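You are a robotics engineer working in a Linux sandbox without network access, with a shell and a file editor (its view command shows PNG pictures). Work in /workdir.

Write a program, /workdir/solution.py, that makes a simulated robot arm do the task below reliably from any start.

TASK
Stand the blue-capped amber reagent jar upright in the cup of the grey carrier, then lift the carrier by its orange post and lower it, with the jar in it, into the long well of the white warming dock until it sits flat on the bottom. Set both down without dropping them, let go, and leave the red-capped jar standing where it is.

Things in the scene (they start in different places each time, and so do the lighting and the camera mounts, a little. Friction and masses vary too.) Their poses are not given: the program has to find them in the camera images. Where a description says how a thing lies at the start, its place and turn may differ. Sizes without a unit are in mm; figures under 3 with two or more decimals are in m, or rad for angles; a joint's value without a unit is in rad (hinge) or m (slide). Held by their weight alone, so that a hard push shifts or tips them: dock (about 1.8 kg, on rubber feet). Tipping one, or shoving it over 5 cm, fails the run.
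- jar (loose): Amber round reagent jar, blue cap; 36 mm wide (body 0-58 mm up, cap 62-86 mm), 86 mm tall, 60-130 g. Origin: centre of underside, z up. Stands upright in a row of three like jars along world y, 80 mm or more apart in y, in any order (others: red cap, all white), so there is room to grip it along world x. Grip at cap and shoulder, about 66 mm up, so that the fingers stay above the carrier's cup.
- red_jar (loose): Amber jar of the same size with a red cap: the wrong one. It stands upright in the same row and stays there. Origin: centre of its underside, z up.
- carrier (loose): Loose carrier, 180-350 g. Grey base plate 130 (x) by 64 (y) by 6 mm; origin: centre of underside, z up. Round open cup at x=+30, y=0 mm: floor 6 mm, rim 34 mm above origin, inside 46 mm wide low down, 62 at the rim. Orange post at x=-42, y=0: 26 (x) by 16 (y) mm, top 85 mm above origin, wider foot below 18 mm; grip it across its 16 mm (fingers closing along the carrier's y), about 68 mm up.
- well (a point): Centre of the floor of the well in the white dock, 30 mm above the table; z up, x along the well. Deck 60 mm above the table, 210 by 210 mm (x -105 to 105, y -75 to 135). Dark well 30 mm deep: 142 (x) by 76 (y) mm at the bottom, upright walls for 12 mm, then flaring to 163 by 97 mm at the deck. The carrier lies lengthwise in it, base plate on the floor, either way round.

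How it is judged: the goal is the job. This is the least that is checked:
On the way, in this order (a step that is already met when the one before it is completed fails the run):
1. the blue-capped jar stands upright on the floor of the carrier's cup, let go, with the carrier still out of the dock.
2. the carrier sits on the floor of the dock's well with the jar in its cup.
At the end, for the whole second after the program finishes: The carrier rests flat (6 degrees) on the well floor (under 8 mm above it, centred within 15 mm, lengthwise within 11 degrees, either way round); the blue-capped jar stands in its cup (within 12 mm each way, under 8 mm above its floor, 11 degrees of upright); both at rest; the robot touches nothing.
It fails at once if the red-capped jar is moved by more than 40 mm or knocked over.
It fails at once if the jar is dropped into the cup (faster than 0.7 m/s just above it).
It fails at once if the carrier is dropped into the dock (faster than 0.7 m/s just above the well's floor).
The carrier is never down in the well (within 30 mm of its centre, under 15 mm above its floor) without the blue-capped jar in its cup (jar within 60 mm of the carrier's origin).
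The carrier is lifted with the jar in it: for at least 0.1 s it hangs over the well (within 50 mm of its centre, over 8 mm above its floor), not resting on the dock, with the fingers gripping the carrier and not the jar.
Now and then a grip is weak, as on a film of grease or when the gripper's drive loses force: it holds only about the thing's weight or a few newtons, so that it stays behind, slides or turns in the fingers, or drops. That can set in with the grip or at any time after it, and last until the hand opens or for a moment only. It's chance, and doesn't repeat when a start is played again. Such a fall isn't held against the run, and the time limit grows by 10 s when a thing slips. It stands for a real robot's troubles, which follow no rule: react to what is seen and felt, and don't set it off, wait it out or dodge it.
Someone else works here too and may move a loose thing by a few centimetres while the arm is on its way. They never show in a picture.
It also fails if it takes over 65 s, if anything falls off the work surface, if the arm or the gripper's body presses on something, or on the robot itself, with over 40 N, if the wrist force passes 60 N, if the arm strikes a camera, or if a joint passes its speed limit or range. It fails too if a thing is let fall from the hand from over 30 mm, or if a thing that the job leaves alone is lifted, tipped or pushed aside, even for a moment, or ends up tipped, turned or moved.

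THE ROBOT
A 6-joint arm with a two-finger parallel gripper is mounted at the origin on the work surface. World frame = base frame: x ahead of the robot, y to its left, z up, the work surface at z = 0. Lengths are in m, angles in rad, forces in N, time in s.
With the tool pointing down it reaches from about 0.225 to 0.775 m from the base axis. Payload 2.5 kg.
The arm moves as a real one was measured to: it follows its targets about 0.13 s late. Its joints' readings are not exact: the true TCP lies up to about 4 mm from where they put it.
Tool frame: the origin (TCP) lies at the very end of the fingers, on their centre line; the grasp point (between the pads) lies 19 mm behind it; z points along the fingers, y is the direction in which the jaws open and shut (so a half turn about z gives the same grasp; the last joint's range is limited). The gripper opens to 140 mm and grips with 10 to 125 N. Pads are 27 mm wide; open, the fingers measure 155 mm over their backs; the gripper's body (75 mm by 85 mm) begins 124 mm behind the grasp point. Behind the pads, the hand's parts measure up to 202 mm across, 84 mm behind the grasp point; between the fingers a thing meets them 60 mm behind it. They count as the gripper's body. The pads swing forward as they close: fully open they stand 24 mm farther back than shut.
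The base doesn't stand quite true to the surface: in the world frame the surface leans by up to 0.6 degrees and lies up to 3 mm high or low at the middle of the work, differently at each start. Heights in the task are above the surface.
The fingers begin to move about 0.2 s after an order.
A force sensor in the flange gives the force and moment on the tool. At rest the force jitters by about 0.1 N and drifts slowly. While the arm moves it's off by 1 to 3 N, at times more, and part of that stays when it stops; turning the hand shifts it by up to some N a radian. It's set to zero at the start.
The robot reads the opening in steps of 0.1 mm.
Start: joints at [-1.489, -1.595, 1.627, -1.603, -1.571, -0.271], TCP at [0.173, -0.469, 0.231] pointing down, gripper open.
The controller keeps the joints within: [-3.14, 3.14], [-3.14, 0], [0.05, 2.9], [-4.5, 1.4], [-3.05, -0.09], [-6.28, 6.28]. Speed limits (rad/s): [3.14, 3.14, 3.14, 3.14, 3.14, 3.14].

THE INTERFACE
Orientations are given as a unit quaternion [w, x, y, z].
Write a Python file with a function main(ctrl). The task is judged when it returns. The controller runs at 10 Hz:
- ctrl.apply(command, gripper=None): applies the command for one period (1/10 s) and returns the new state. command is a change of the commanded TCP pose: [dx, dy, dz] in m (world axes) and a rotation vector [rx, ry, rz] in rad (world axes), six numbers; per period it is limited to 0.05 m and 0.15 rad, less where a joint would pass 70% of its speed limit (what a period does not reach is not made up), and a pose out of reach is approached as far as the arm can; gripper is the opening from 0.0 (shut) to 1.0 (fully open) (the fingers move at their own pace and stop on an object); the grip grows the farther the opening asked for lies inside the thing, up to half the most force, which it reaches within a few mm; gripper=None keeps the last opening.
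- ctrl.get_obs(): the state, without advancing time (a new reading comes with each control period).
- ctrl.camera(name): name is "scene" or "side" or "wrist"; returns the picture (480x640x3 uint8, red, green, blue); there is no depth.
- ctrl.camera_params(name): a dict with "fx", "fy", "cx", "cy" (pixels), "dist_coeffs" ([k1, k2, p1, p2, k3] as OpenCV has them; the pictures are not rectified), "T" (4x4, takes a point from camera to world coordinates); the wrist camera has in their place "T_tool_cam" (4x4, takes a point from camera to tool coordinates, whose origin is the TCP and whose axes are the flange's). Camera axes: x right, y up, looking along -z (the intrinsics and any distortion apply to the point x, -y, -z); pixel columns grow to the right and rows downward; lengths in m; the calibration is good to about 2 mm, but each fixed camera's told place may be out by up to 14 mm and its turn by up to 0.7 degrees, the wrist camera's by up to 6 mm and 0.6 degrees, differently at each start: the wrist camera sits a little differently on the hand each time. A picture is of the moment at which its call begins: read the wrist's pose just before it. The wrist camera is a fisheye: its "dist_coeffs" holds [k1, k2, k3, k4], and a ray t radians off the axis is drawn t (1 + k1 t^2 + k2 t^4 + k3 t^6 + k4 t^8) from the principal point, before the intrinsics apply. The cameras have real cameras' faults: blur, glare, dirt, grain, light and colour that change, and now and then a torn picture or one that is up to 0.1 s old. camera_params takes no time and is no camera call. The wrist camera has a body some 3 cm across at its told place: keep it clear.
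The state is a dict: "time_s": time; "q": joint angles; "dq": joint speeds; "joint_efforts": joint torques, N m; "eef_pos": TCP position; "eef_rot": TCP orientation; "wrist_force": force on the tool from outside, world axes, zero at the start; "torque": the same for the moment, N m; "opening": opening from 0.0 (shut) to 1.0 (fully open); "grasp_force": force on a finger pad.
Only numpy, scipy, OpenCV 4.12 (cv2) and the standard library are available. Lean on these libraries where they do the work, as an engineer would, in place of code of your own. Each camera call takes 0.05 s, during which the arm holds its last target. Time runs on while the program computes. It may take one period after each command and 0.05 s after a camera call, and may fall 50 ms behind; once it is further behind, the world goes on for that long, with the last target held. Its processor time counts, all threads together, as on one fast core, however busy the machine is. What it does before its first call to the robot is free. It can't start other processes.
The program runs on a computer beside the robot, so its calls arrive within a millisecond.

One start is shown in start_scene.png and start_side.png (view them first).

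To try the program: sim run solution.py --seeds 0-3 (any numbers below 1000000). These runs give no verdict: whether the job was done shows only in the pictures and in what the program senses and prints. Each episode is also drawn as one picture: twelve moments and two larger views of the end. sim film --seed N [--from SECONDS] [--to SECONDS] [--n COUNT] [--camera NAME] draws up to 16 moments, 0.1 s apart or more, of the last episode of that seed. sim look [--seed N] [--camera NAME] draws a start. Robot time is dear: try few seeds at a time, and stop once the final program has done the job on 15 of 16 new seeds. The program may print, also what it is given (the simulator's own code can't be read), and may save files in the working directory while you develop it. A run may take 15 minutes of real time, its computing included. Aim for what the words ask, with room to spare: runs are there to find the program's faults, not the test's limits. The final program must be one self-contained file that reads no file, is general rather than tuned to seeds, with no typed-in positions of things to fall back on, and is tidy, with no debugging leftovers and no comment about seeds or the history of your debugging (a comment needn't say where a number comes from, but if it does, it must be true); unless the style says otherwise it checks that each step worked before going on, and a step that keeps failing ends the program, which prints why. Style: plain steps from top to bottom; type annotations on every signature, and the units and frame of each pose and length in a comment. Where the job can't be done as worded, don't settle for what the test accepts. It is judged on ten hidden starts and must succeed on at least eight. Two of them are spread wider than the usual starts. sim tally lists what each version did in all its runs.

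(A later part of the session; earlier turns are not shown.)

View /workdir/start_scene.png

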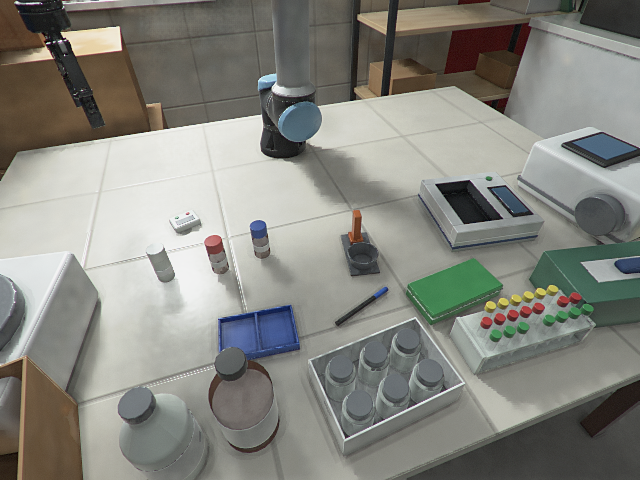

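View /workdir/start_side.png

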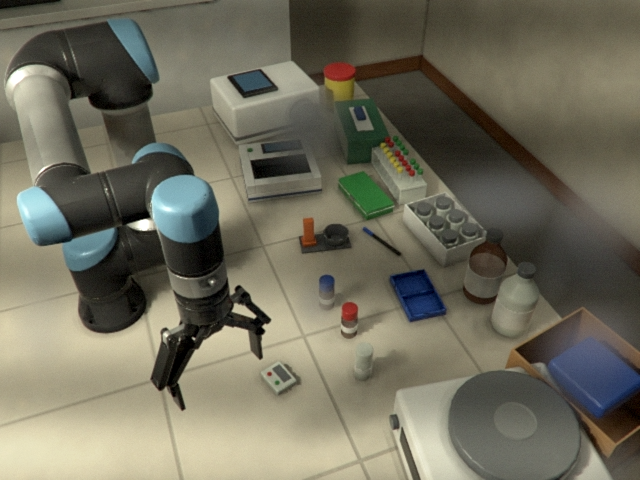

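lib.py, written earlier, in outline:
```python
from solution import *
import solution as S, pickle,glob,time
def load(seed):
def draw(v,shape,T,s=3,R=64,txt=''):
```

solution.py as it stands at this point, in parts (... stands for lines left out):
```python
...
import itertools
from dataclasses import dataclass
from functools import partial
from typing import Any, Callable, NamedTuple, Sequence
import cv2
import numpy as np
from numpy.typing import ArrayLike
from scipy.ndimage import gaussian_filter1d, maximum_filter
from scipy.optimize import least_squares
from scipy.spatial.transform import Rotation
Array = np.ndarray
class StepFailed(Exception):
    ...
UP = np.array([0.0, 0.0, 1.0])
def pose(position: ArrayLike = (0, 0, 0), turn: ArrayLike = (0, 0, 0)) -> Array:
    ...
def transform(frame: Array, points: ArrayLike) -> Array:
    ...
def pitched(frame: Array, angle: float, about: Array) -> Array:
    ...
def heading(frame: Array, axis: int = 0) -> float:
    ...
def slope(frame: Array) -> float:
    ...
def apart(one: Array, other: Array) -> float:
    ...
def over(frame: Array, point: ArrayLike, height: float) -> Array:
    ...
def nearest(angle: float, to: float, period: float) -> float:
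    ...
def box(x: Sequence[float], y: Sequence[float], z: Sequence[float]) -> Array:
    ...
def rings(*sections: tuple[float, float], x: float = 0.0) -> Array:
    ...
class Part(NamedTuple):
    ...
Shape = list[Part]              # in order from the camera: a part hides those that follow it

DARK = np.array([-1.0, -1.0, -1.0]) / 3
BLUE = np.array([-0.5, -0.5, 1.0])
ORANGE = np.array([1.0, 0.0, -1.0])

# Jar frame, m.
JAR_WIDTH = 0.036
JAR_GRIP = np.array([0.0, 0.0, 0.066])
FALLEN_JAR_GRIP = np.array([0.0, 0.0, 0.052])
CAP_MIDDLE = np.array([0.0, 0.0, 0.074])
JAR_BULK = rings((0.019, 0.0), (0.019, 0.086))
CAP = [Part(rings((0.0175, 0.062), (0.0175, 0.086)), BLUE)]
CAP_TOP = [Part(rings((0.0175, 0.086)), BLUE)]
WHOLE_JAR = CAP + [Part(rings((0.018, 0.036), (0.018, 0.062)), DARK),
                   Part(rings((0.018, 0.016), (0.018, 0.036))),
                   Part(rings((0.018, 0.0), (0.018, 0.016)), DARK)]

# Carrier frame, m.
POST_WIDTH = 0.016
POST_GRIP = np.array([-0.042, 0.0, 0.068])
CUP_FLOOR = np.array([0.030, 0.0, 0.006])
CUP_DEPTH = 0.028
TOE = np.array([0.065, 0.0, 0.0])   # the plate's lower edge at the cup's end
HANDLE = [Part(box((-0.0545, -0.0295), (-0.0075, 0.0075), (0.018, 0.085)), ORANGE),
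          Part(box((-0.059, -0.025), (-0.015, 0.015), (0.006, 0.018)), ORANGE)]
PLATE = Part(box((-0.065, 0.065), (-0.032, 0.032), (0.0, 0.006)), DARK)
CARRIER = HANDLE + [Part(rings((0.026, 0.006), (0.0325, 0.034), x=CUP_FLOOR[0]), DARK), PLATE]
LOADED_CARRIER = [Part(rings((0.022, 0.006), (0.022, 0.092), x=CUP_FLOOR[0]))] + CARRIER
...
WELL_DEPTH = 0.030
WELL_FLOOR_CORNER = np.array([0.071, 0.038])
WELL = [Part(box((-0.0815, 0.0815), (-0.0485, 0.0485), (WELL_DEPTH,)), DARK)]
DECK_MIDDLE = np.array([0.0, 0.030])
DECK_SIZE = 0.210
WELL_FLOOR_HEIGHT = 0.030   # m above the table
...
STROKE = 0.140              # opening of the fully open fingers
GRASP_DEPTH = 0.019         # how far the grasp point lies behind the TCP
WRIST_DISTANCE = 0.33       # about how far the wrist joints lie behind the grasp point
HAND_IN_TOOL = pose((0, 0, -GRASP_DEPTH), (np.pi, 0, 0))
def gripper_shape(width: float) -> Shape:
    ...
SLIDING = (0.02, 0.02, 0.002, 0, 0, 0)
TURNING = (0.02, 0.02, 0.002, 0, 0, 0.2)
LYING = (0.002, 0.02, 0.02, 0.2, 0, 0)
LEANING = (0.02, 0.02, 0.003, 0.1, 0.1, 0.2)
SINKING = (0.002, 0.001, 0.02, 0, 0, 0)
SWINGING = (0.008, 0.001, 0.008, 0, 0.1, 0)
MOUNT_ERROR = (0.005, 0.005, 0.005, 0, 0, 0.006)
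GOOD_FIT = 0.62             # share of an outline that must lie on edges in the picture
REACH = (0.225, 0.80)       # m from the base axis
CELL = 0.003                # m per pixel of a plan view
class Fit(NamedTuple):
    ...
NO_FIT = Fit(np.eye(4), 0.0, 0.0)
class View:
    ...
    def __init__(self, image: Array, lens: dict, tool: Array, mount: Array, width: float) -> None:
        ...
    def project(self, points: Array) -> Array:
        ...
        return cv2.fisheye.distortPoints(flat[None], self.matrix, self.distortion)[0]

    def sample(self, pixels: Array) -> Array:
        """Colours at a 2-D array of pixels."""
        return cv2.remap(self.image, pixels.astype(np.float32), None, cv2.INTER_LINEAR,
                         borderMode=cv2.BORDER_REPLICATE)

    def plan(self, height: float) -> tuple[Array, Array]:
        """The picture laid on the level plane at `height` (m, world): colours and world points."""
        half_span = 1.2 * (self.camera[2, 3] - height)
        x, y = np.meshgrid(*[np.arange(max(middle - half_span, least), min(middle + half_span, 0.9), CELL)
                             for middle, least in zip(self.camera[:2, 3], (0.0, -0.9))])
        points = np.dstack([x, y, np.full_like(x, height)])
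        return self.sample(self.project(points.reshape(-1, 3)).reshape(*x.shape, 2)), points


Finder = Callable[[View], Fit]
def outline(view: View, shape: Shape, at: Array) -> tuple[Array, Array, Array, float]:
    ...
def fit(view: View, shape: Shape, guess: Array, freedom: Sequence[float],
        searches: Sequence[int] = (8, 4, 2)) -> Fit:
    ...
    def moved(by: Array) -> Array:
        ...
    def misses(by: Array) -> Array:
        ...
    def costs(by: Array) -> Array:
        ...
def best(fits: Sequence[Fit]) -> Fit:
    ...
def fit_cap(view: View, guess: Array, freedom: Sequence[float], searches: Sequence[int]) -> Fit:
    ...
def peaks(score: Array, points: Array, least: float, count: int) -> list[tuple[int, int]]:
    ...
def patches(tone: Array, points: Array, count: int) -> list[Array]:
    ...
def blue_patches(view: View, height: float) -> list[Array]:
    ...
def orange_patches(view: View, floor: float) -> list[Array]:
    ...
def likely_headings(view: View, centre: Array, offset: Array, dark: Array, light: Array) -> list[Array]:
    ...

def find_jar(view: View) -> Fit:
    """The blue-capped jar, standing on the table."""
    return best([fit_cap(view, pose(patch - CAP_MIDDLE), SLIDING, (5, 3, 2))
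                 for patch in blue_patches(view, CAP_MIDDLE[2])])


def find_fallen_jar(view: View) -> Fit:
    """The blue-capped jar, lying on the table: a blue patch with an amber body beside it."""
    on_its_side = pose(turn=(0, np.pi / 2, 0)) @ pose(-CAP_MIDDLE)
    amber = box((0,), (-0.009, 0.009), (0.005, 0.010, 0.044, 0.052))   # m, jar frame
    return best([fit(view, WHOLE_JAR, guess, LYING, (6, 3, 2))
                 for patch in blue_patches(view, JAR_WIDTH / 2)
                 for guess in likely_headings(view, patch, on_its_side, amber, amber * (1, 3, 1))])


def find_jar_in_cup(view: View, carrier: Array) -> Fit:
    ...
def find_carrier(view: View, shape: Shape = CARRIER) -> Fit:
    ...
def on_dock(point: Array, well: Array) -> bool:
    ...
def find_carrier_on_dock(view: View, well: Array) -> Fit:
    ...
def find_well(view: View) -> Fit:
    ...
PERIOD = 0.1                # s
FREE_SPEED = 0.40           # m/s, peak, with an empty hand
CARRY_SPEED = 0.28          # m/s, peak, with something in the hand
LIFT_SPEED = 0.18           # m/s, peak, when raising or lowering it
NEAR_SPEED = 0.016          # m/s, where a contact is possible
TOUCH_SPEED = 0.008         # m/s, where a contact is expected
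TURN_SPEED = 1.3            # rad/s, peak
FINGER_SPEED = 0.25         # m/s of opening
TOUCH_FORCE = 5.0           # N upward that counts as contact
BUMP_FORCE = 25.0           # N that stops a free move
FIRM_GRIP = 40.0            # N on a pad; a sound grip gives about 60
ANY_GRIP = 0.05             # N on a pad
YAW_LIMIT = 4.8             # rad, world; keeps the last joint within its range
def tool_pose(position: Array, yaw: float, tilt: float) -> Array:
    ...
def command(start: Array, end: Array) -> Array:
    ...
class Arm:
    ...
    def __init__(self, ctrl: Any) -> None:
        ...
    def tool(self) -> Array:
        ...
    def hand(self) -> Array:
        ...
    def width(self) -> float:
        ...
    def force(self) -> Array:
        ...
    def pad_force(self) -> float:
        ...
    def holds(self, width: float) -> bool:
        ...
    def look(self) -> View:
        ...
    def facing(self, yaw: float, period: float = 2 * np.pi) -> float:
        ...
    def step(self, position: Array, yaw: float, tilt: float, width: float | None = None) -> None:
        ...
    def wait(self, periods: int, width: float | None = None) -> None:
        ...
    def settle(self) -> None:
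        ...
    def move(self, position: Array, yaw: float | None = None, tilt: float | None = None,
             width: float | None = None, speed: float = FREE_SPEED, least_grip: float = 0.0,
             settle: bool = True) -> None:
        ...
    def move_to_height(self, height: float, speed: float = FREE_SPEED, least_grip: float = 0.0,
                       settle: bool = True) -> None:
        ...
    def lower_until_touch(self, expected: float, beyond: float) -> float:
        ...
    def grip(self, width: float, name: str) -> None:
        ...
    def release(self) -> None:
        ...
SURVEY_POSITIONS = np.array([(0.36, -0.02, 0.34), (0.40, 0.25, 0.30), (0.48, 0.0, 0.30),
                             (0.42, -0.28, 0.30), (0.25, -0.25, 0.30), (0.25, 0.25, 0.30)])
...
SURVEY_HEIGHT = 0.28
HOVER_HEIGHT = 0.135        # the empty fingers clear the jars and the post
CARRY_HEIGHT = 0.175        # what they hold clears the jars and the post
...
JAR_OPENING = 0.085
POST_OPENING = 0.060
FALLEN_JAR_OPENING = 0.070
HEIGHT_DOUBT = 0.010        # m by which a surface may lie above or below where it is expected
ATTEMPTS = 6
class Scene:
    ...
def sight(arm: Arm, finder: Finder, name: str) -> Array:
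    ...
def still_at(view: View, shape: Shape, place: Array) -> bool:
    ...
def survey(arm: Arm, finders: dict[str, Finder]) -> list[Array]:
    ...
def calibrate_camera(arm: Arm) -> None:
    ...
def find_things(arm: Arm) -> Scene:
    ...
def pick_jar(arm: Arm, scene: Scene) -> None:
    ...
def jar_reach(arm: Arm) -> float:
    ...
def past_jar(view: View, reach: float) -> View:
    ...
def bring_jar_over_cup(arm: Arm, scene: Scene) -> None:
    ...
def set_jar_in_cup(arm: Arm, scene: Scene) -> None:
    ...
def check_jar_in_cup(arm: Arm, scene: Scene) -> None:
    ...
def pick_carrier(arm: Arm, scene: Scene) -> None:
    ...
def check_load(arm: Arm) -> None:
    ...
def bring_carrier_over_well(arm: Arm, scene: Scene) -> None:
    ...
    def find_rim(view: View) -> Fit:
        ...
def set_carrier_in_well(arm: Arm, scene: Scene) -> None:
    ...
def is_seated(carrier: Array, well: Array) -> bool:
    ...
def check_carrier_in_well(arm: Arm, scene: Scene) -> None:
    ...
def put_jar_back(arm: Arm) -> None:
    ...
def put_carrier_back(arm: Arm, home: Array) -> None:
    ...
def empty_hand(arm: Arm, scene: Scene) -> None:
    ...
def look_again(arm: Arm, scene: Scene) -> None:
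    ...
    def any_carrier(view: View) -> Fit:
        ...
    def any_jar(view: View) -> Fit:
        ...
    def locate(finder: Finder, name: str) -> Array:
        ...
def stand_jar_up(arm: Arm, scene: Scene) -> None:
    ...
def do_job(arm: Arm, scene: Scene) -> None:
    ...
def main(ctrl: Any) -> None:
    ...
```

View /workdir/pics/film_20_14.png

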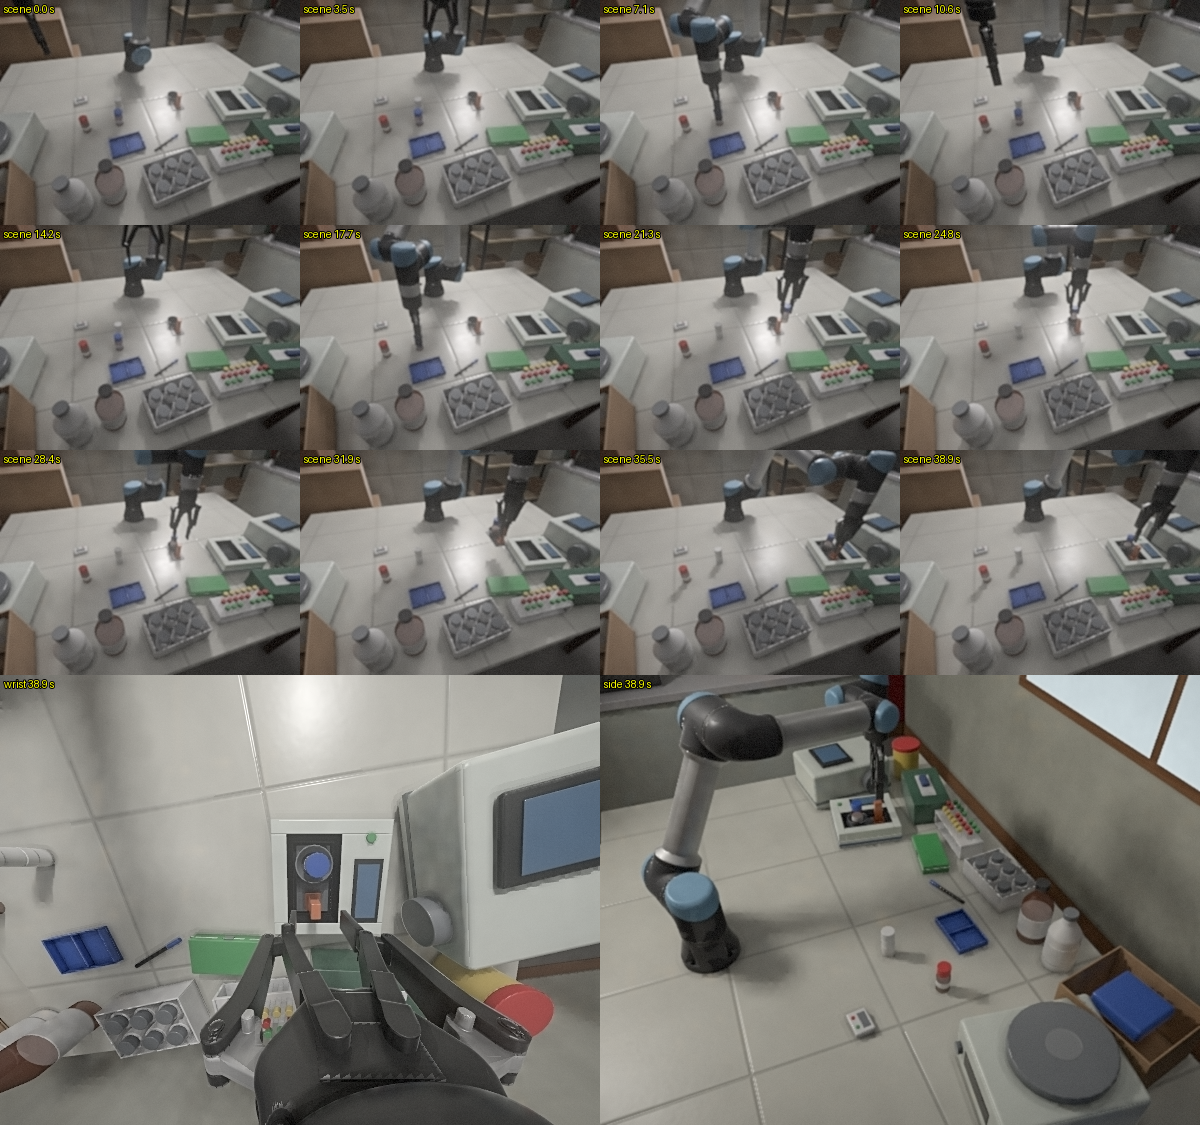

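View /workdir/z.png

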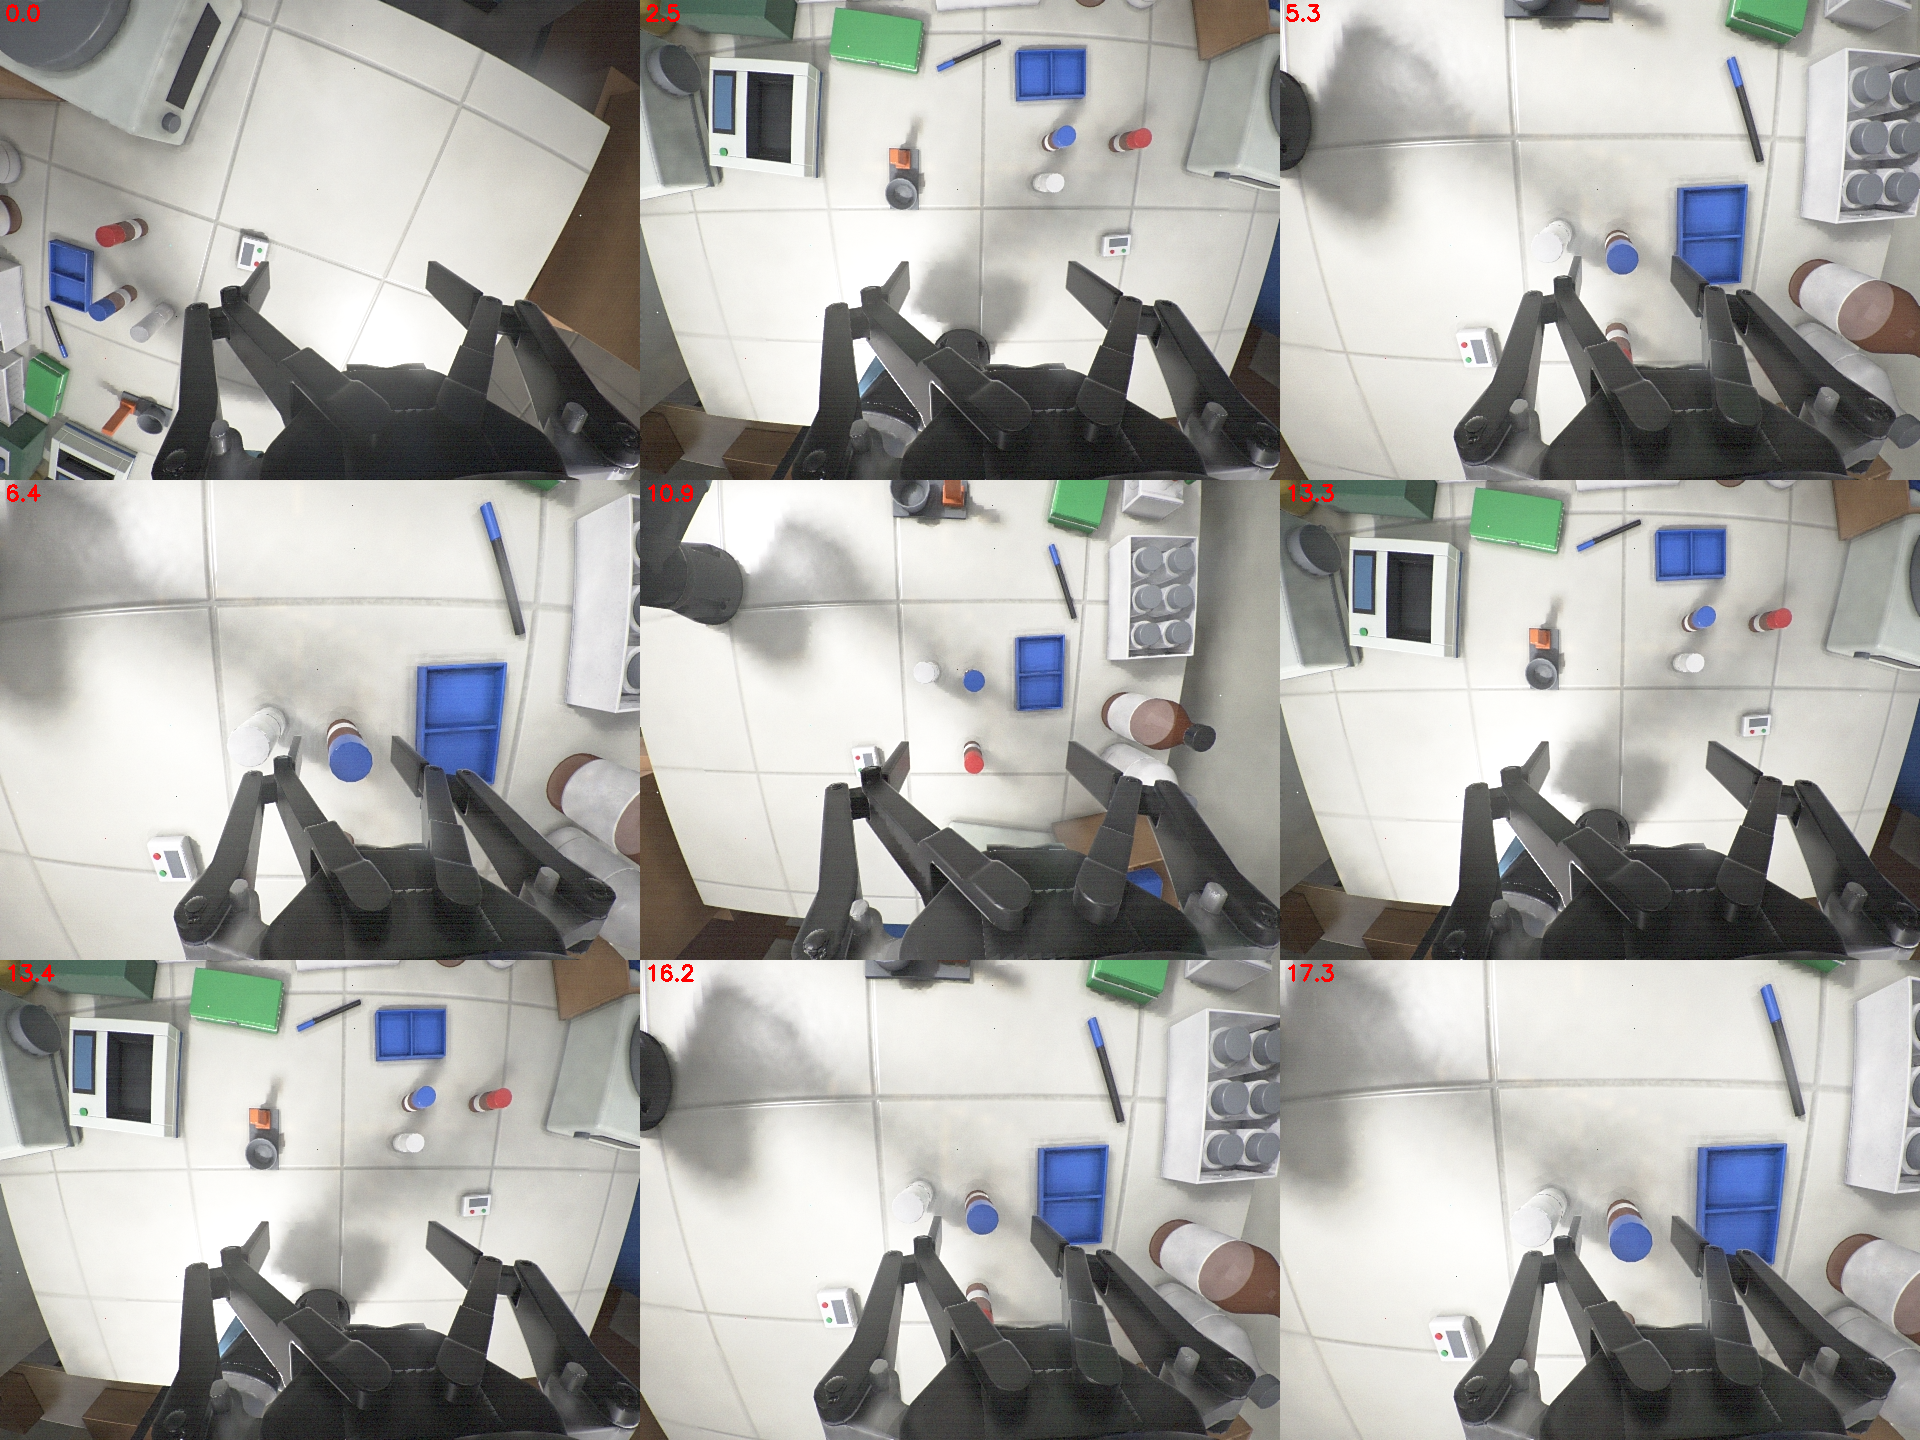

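```bash
cd /workdir; for s in $(seq 100 179); do f=$(sim look --seed $s --camera side | cut -d' ' -f2); mv $f data/side_$s.png; done; python3 -c "
import cv2,numpy as np
I=[]
for s in range(100,180):
    i=cv2.imread(f'data/side_{s}.png')[130:430,220:460].copy();cv2.putText(i,str(s),(3,15),0,.55,(0,0,255),2);I.append(i)
for k in (0,1): cv2.imwrite(f'm{k}.png',np.vstack([np.hstack(I[40*k+8*r:40*k+8*r+8]) for r in range(5)]))
"
```

View /workdir/m0.png

View /workdir/m1.png

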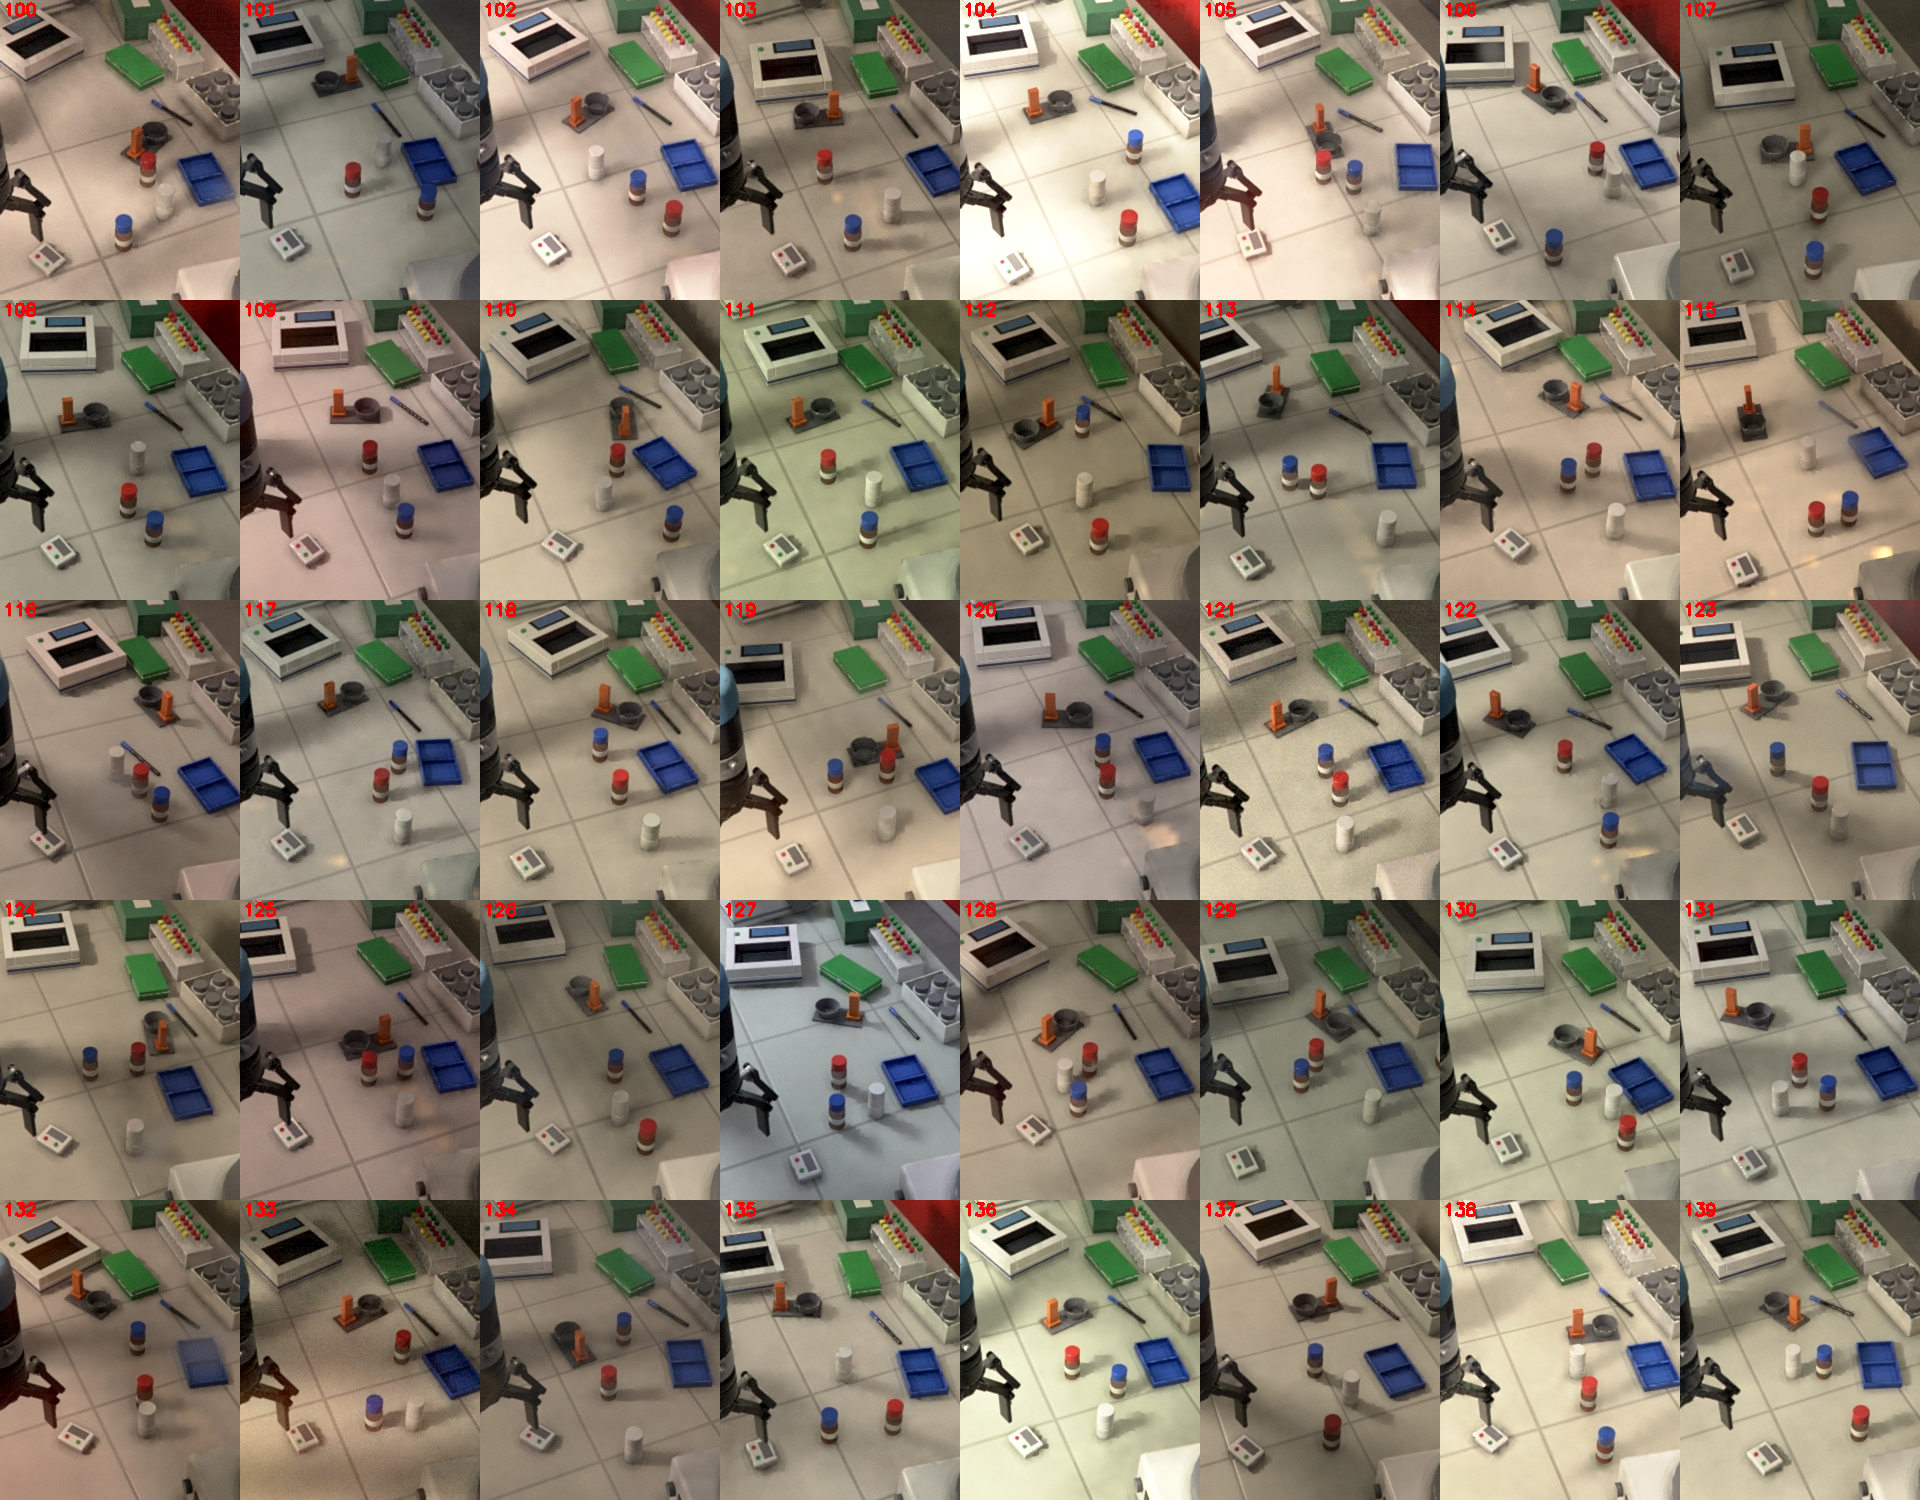

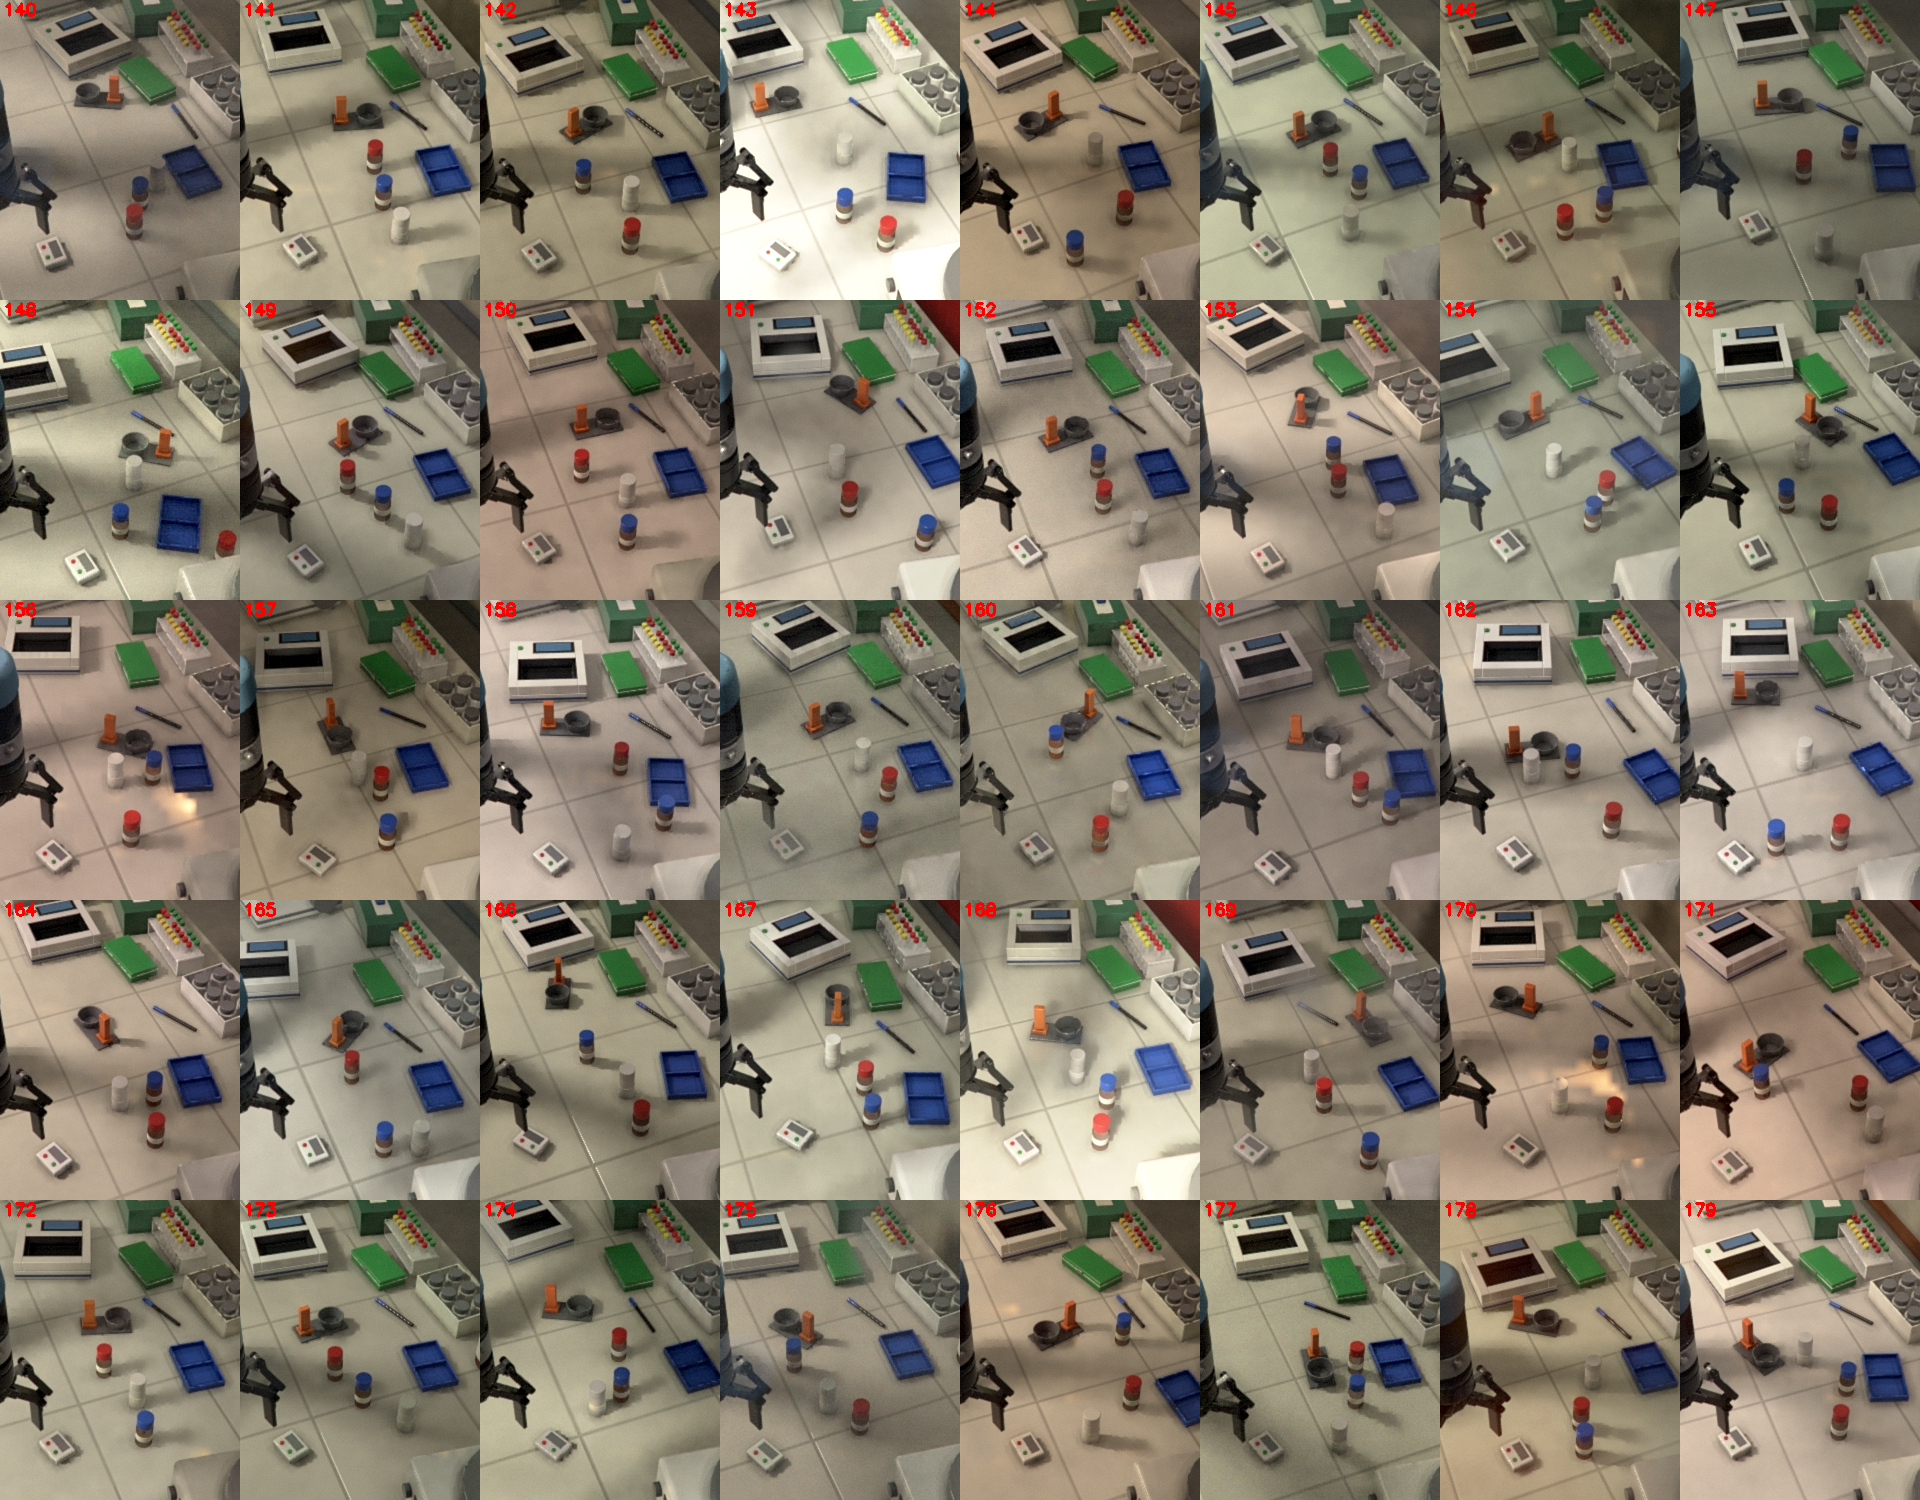

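```bash
cd /workdir; python3 - <<'E'
s=open('solution.py').read()
def R(a,b):
    global s
    assert s.count(a)==1,(s.count(a),a)
    s=s.replace(a,b)
R('''    def plan(self, height: float) -> tuple[Array, Array]:
        """The picture laid on the level plane at `height` (m, world): colours and world points."""''','''    def plan(self, height: float, cell: float = CELL) -> tuple[Array, Array]:
        """Colours and world points (m), `cell` (m) apart, on the level plane at `height` (m, world)."""''')
R("min(middle + half_span, 0.9), CELL)","min(middle + half_span, 0.9), cell)")
R('''def find_fallen_jar(''','''def find_neighbours(view: View, jar: Array) -> list[Array]:
    """Places (m, world) of the jars of any colour around the jar at the world pose `jar`, by their round tops."""
    cell = CELL / 2   # m
    colours, points = view.plan(JAR_HEIGHT, cell)
    smooth = cv2.GaussianBlur(colours, None, 0.8)
    gradient = cv2.Sobel(smooth, -1, 1, 0, scale=1 / 8) + 1j * cv2.Sobel(smooth, -1, 0, 1, scale=1 / 8)
    grain = np.mean(gradient ** 2, axis=2)   # squared, so that an edge counts whichever side is brighter
    grain /= np.abs(grain) + 4
    x, y = np.meshgrid(*[np.arange(-14, 15) * cell] * 2)
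    rim = np.abs(np.hypot(x, y) - CAP_RADIUS) < 0.8 * cell
    spokes = np.exp(2j * np.arctan2(y, x)) * rim / rim.sum()
    roundness = cv2.filter2D(grain.real, -1, spokes.real) + cv2.filter2D(grain.imag, -1, spokes.imag)
    distance = np.linalg.norm(points[..., :2] - jar[:2, 3], axis=2)
    around = (distance > JAR_WIDTH) & (distance < 0.15)
    return [points[top] for top in peaks(roundness * around, points, 0.35, 3)]


def find_fallen_jar(''')
R("JAR_WIDTH = 0.036\n","JAR_WIDTH = 0.036\nJAR_HEIGHT = 0.086\nCAP_RADIUS = 0.0175\n")
R("rings((0.019, 0.0), (0.019, 0.086))","rings((0.019, 0.0), (0.019, JAR_HEIGHT))")
R("rings((0.0175, 0.062), (0.0175, 0.086))","rings((CAP_RADIUS, 0.062), (CAP_RADIUS, JAR_HEIGHT))")
R("rings((0.0175, 0.086))","rings((CAP_RADIUS, JAR_HEIGHT))")
open('solution.py','w').write(s)
E
cat > t7.py <<'E'
from lib import *
I=[];op=S.peaks
def pk(score,points,least,count):
    r=op(score,points,.2,4);S.last=[score[c] for c in r];return r
views=[load(s)[3+(s==6)] for s in range(1,12)]+[load(s)[2] for s in (12,13,14,15)]+[load(14)[4]]+[load(f)[1] for f in sorted(glob.glob('data/s_*'))]+[load(s)[1+(s==6)] for s in (3,6,7,8,9)]
for v in views:
    j=find_jar(v);S.peaks=pk;t=time.process_time();N=find_neighbours(v,j.pose);t=time.process_time()-t;S.peaks=op
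    im=v.image[...,::-1].astype(np.uint8).copy()
    for n,sc in zip(N,S.last):
        p=v.project(n[None])[0].astype(int);cv2.circle(im,tuple(p),2,(0,160,0),-1);cv2.putText(im,'%.2f'%sc,tuple(p+[5,0]),0,.5,(0,130,0) if sc>.35 else (255,0,255),1)
    c=v.project(transform(j.pose,[[0,0,.086]]))[0];I.append(cv2.getRectSubPix(im,(384,320),tuple(c)))
print(t);sheet(I)
E
python3 t7.py
```

View /workdir/z.png

```text
0.31104670099999865
```

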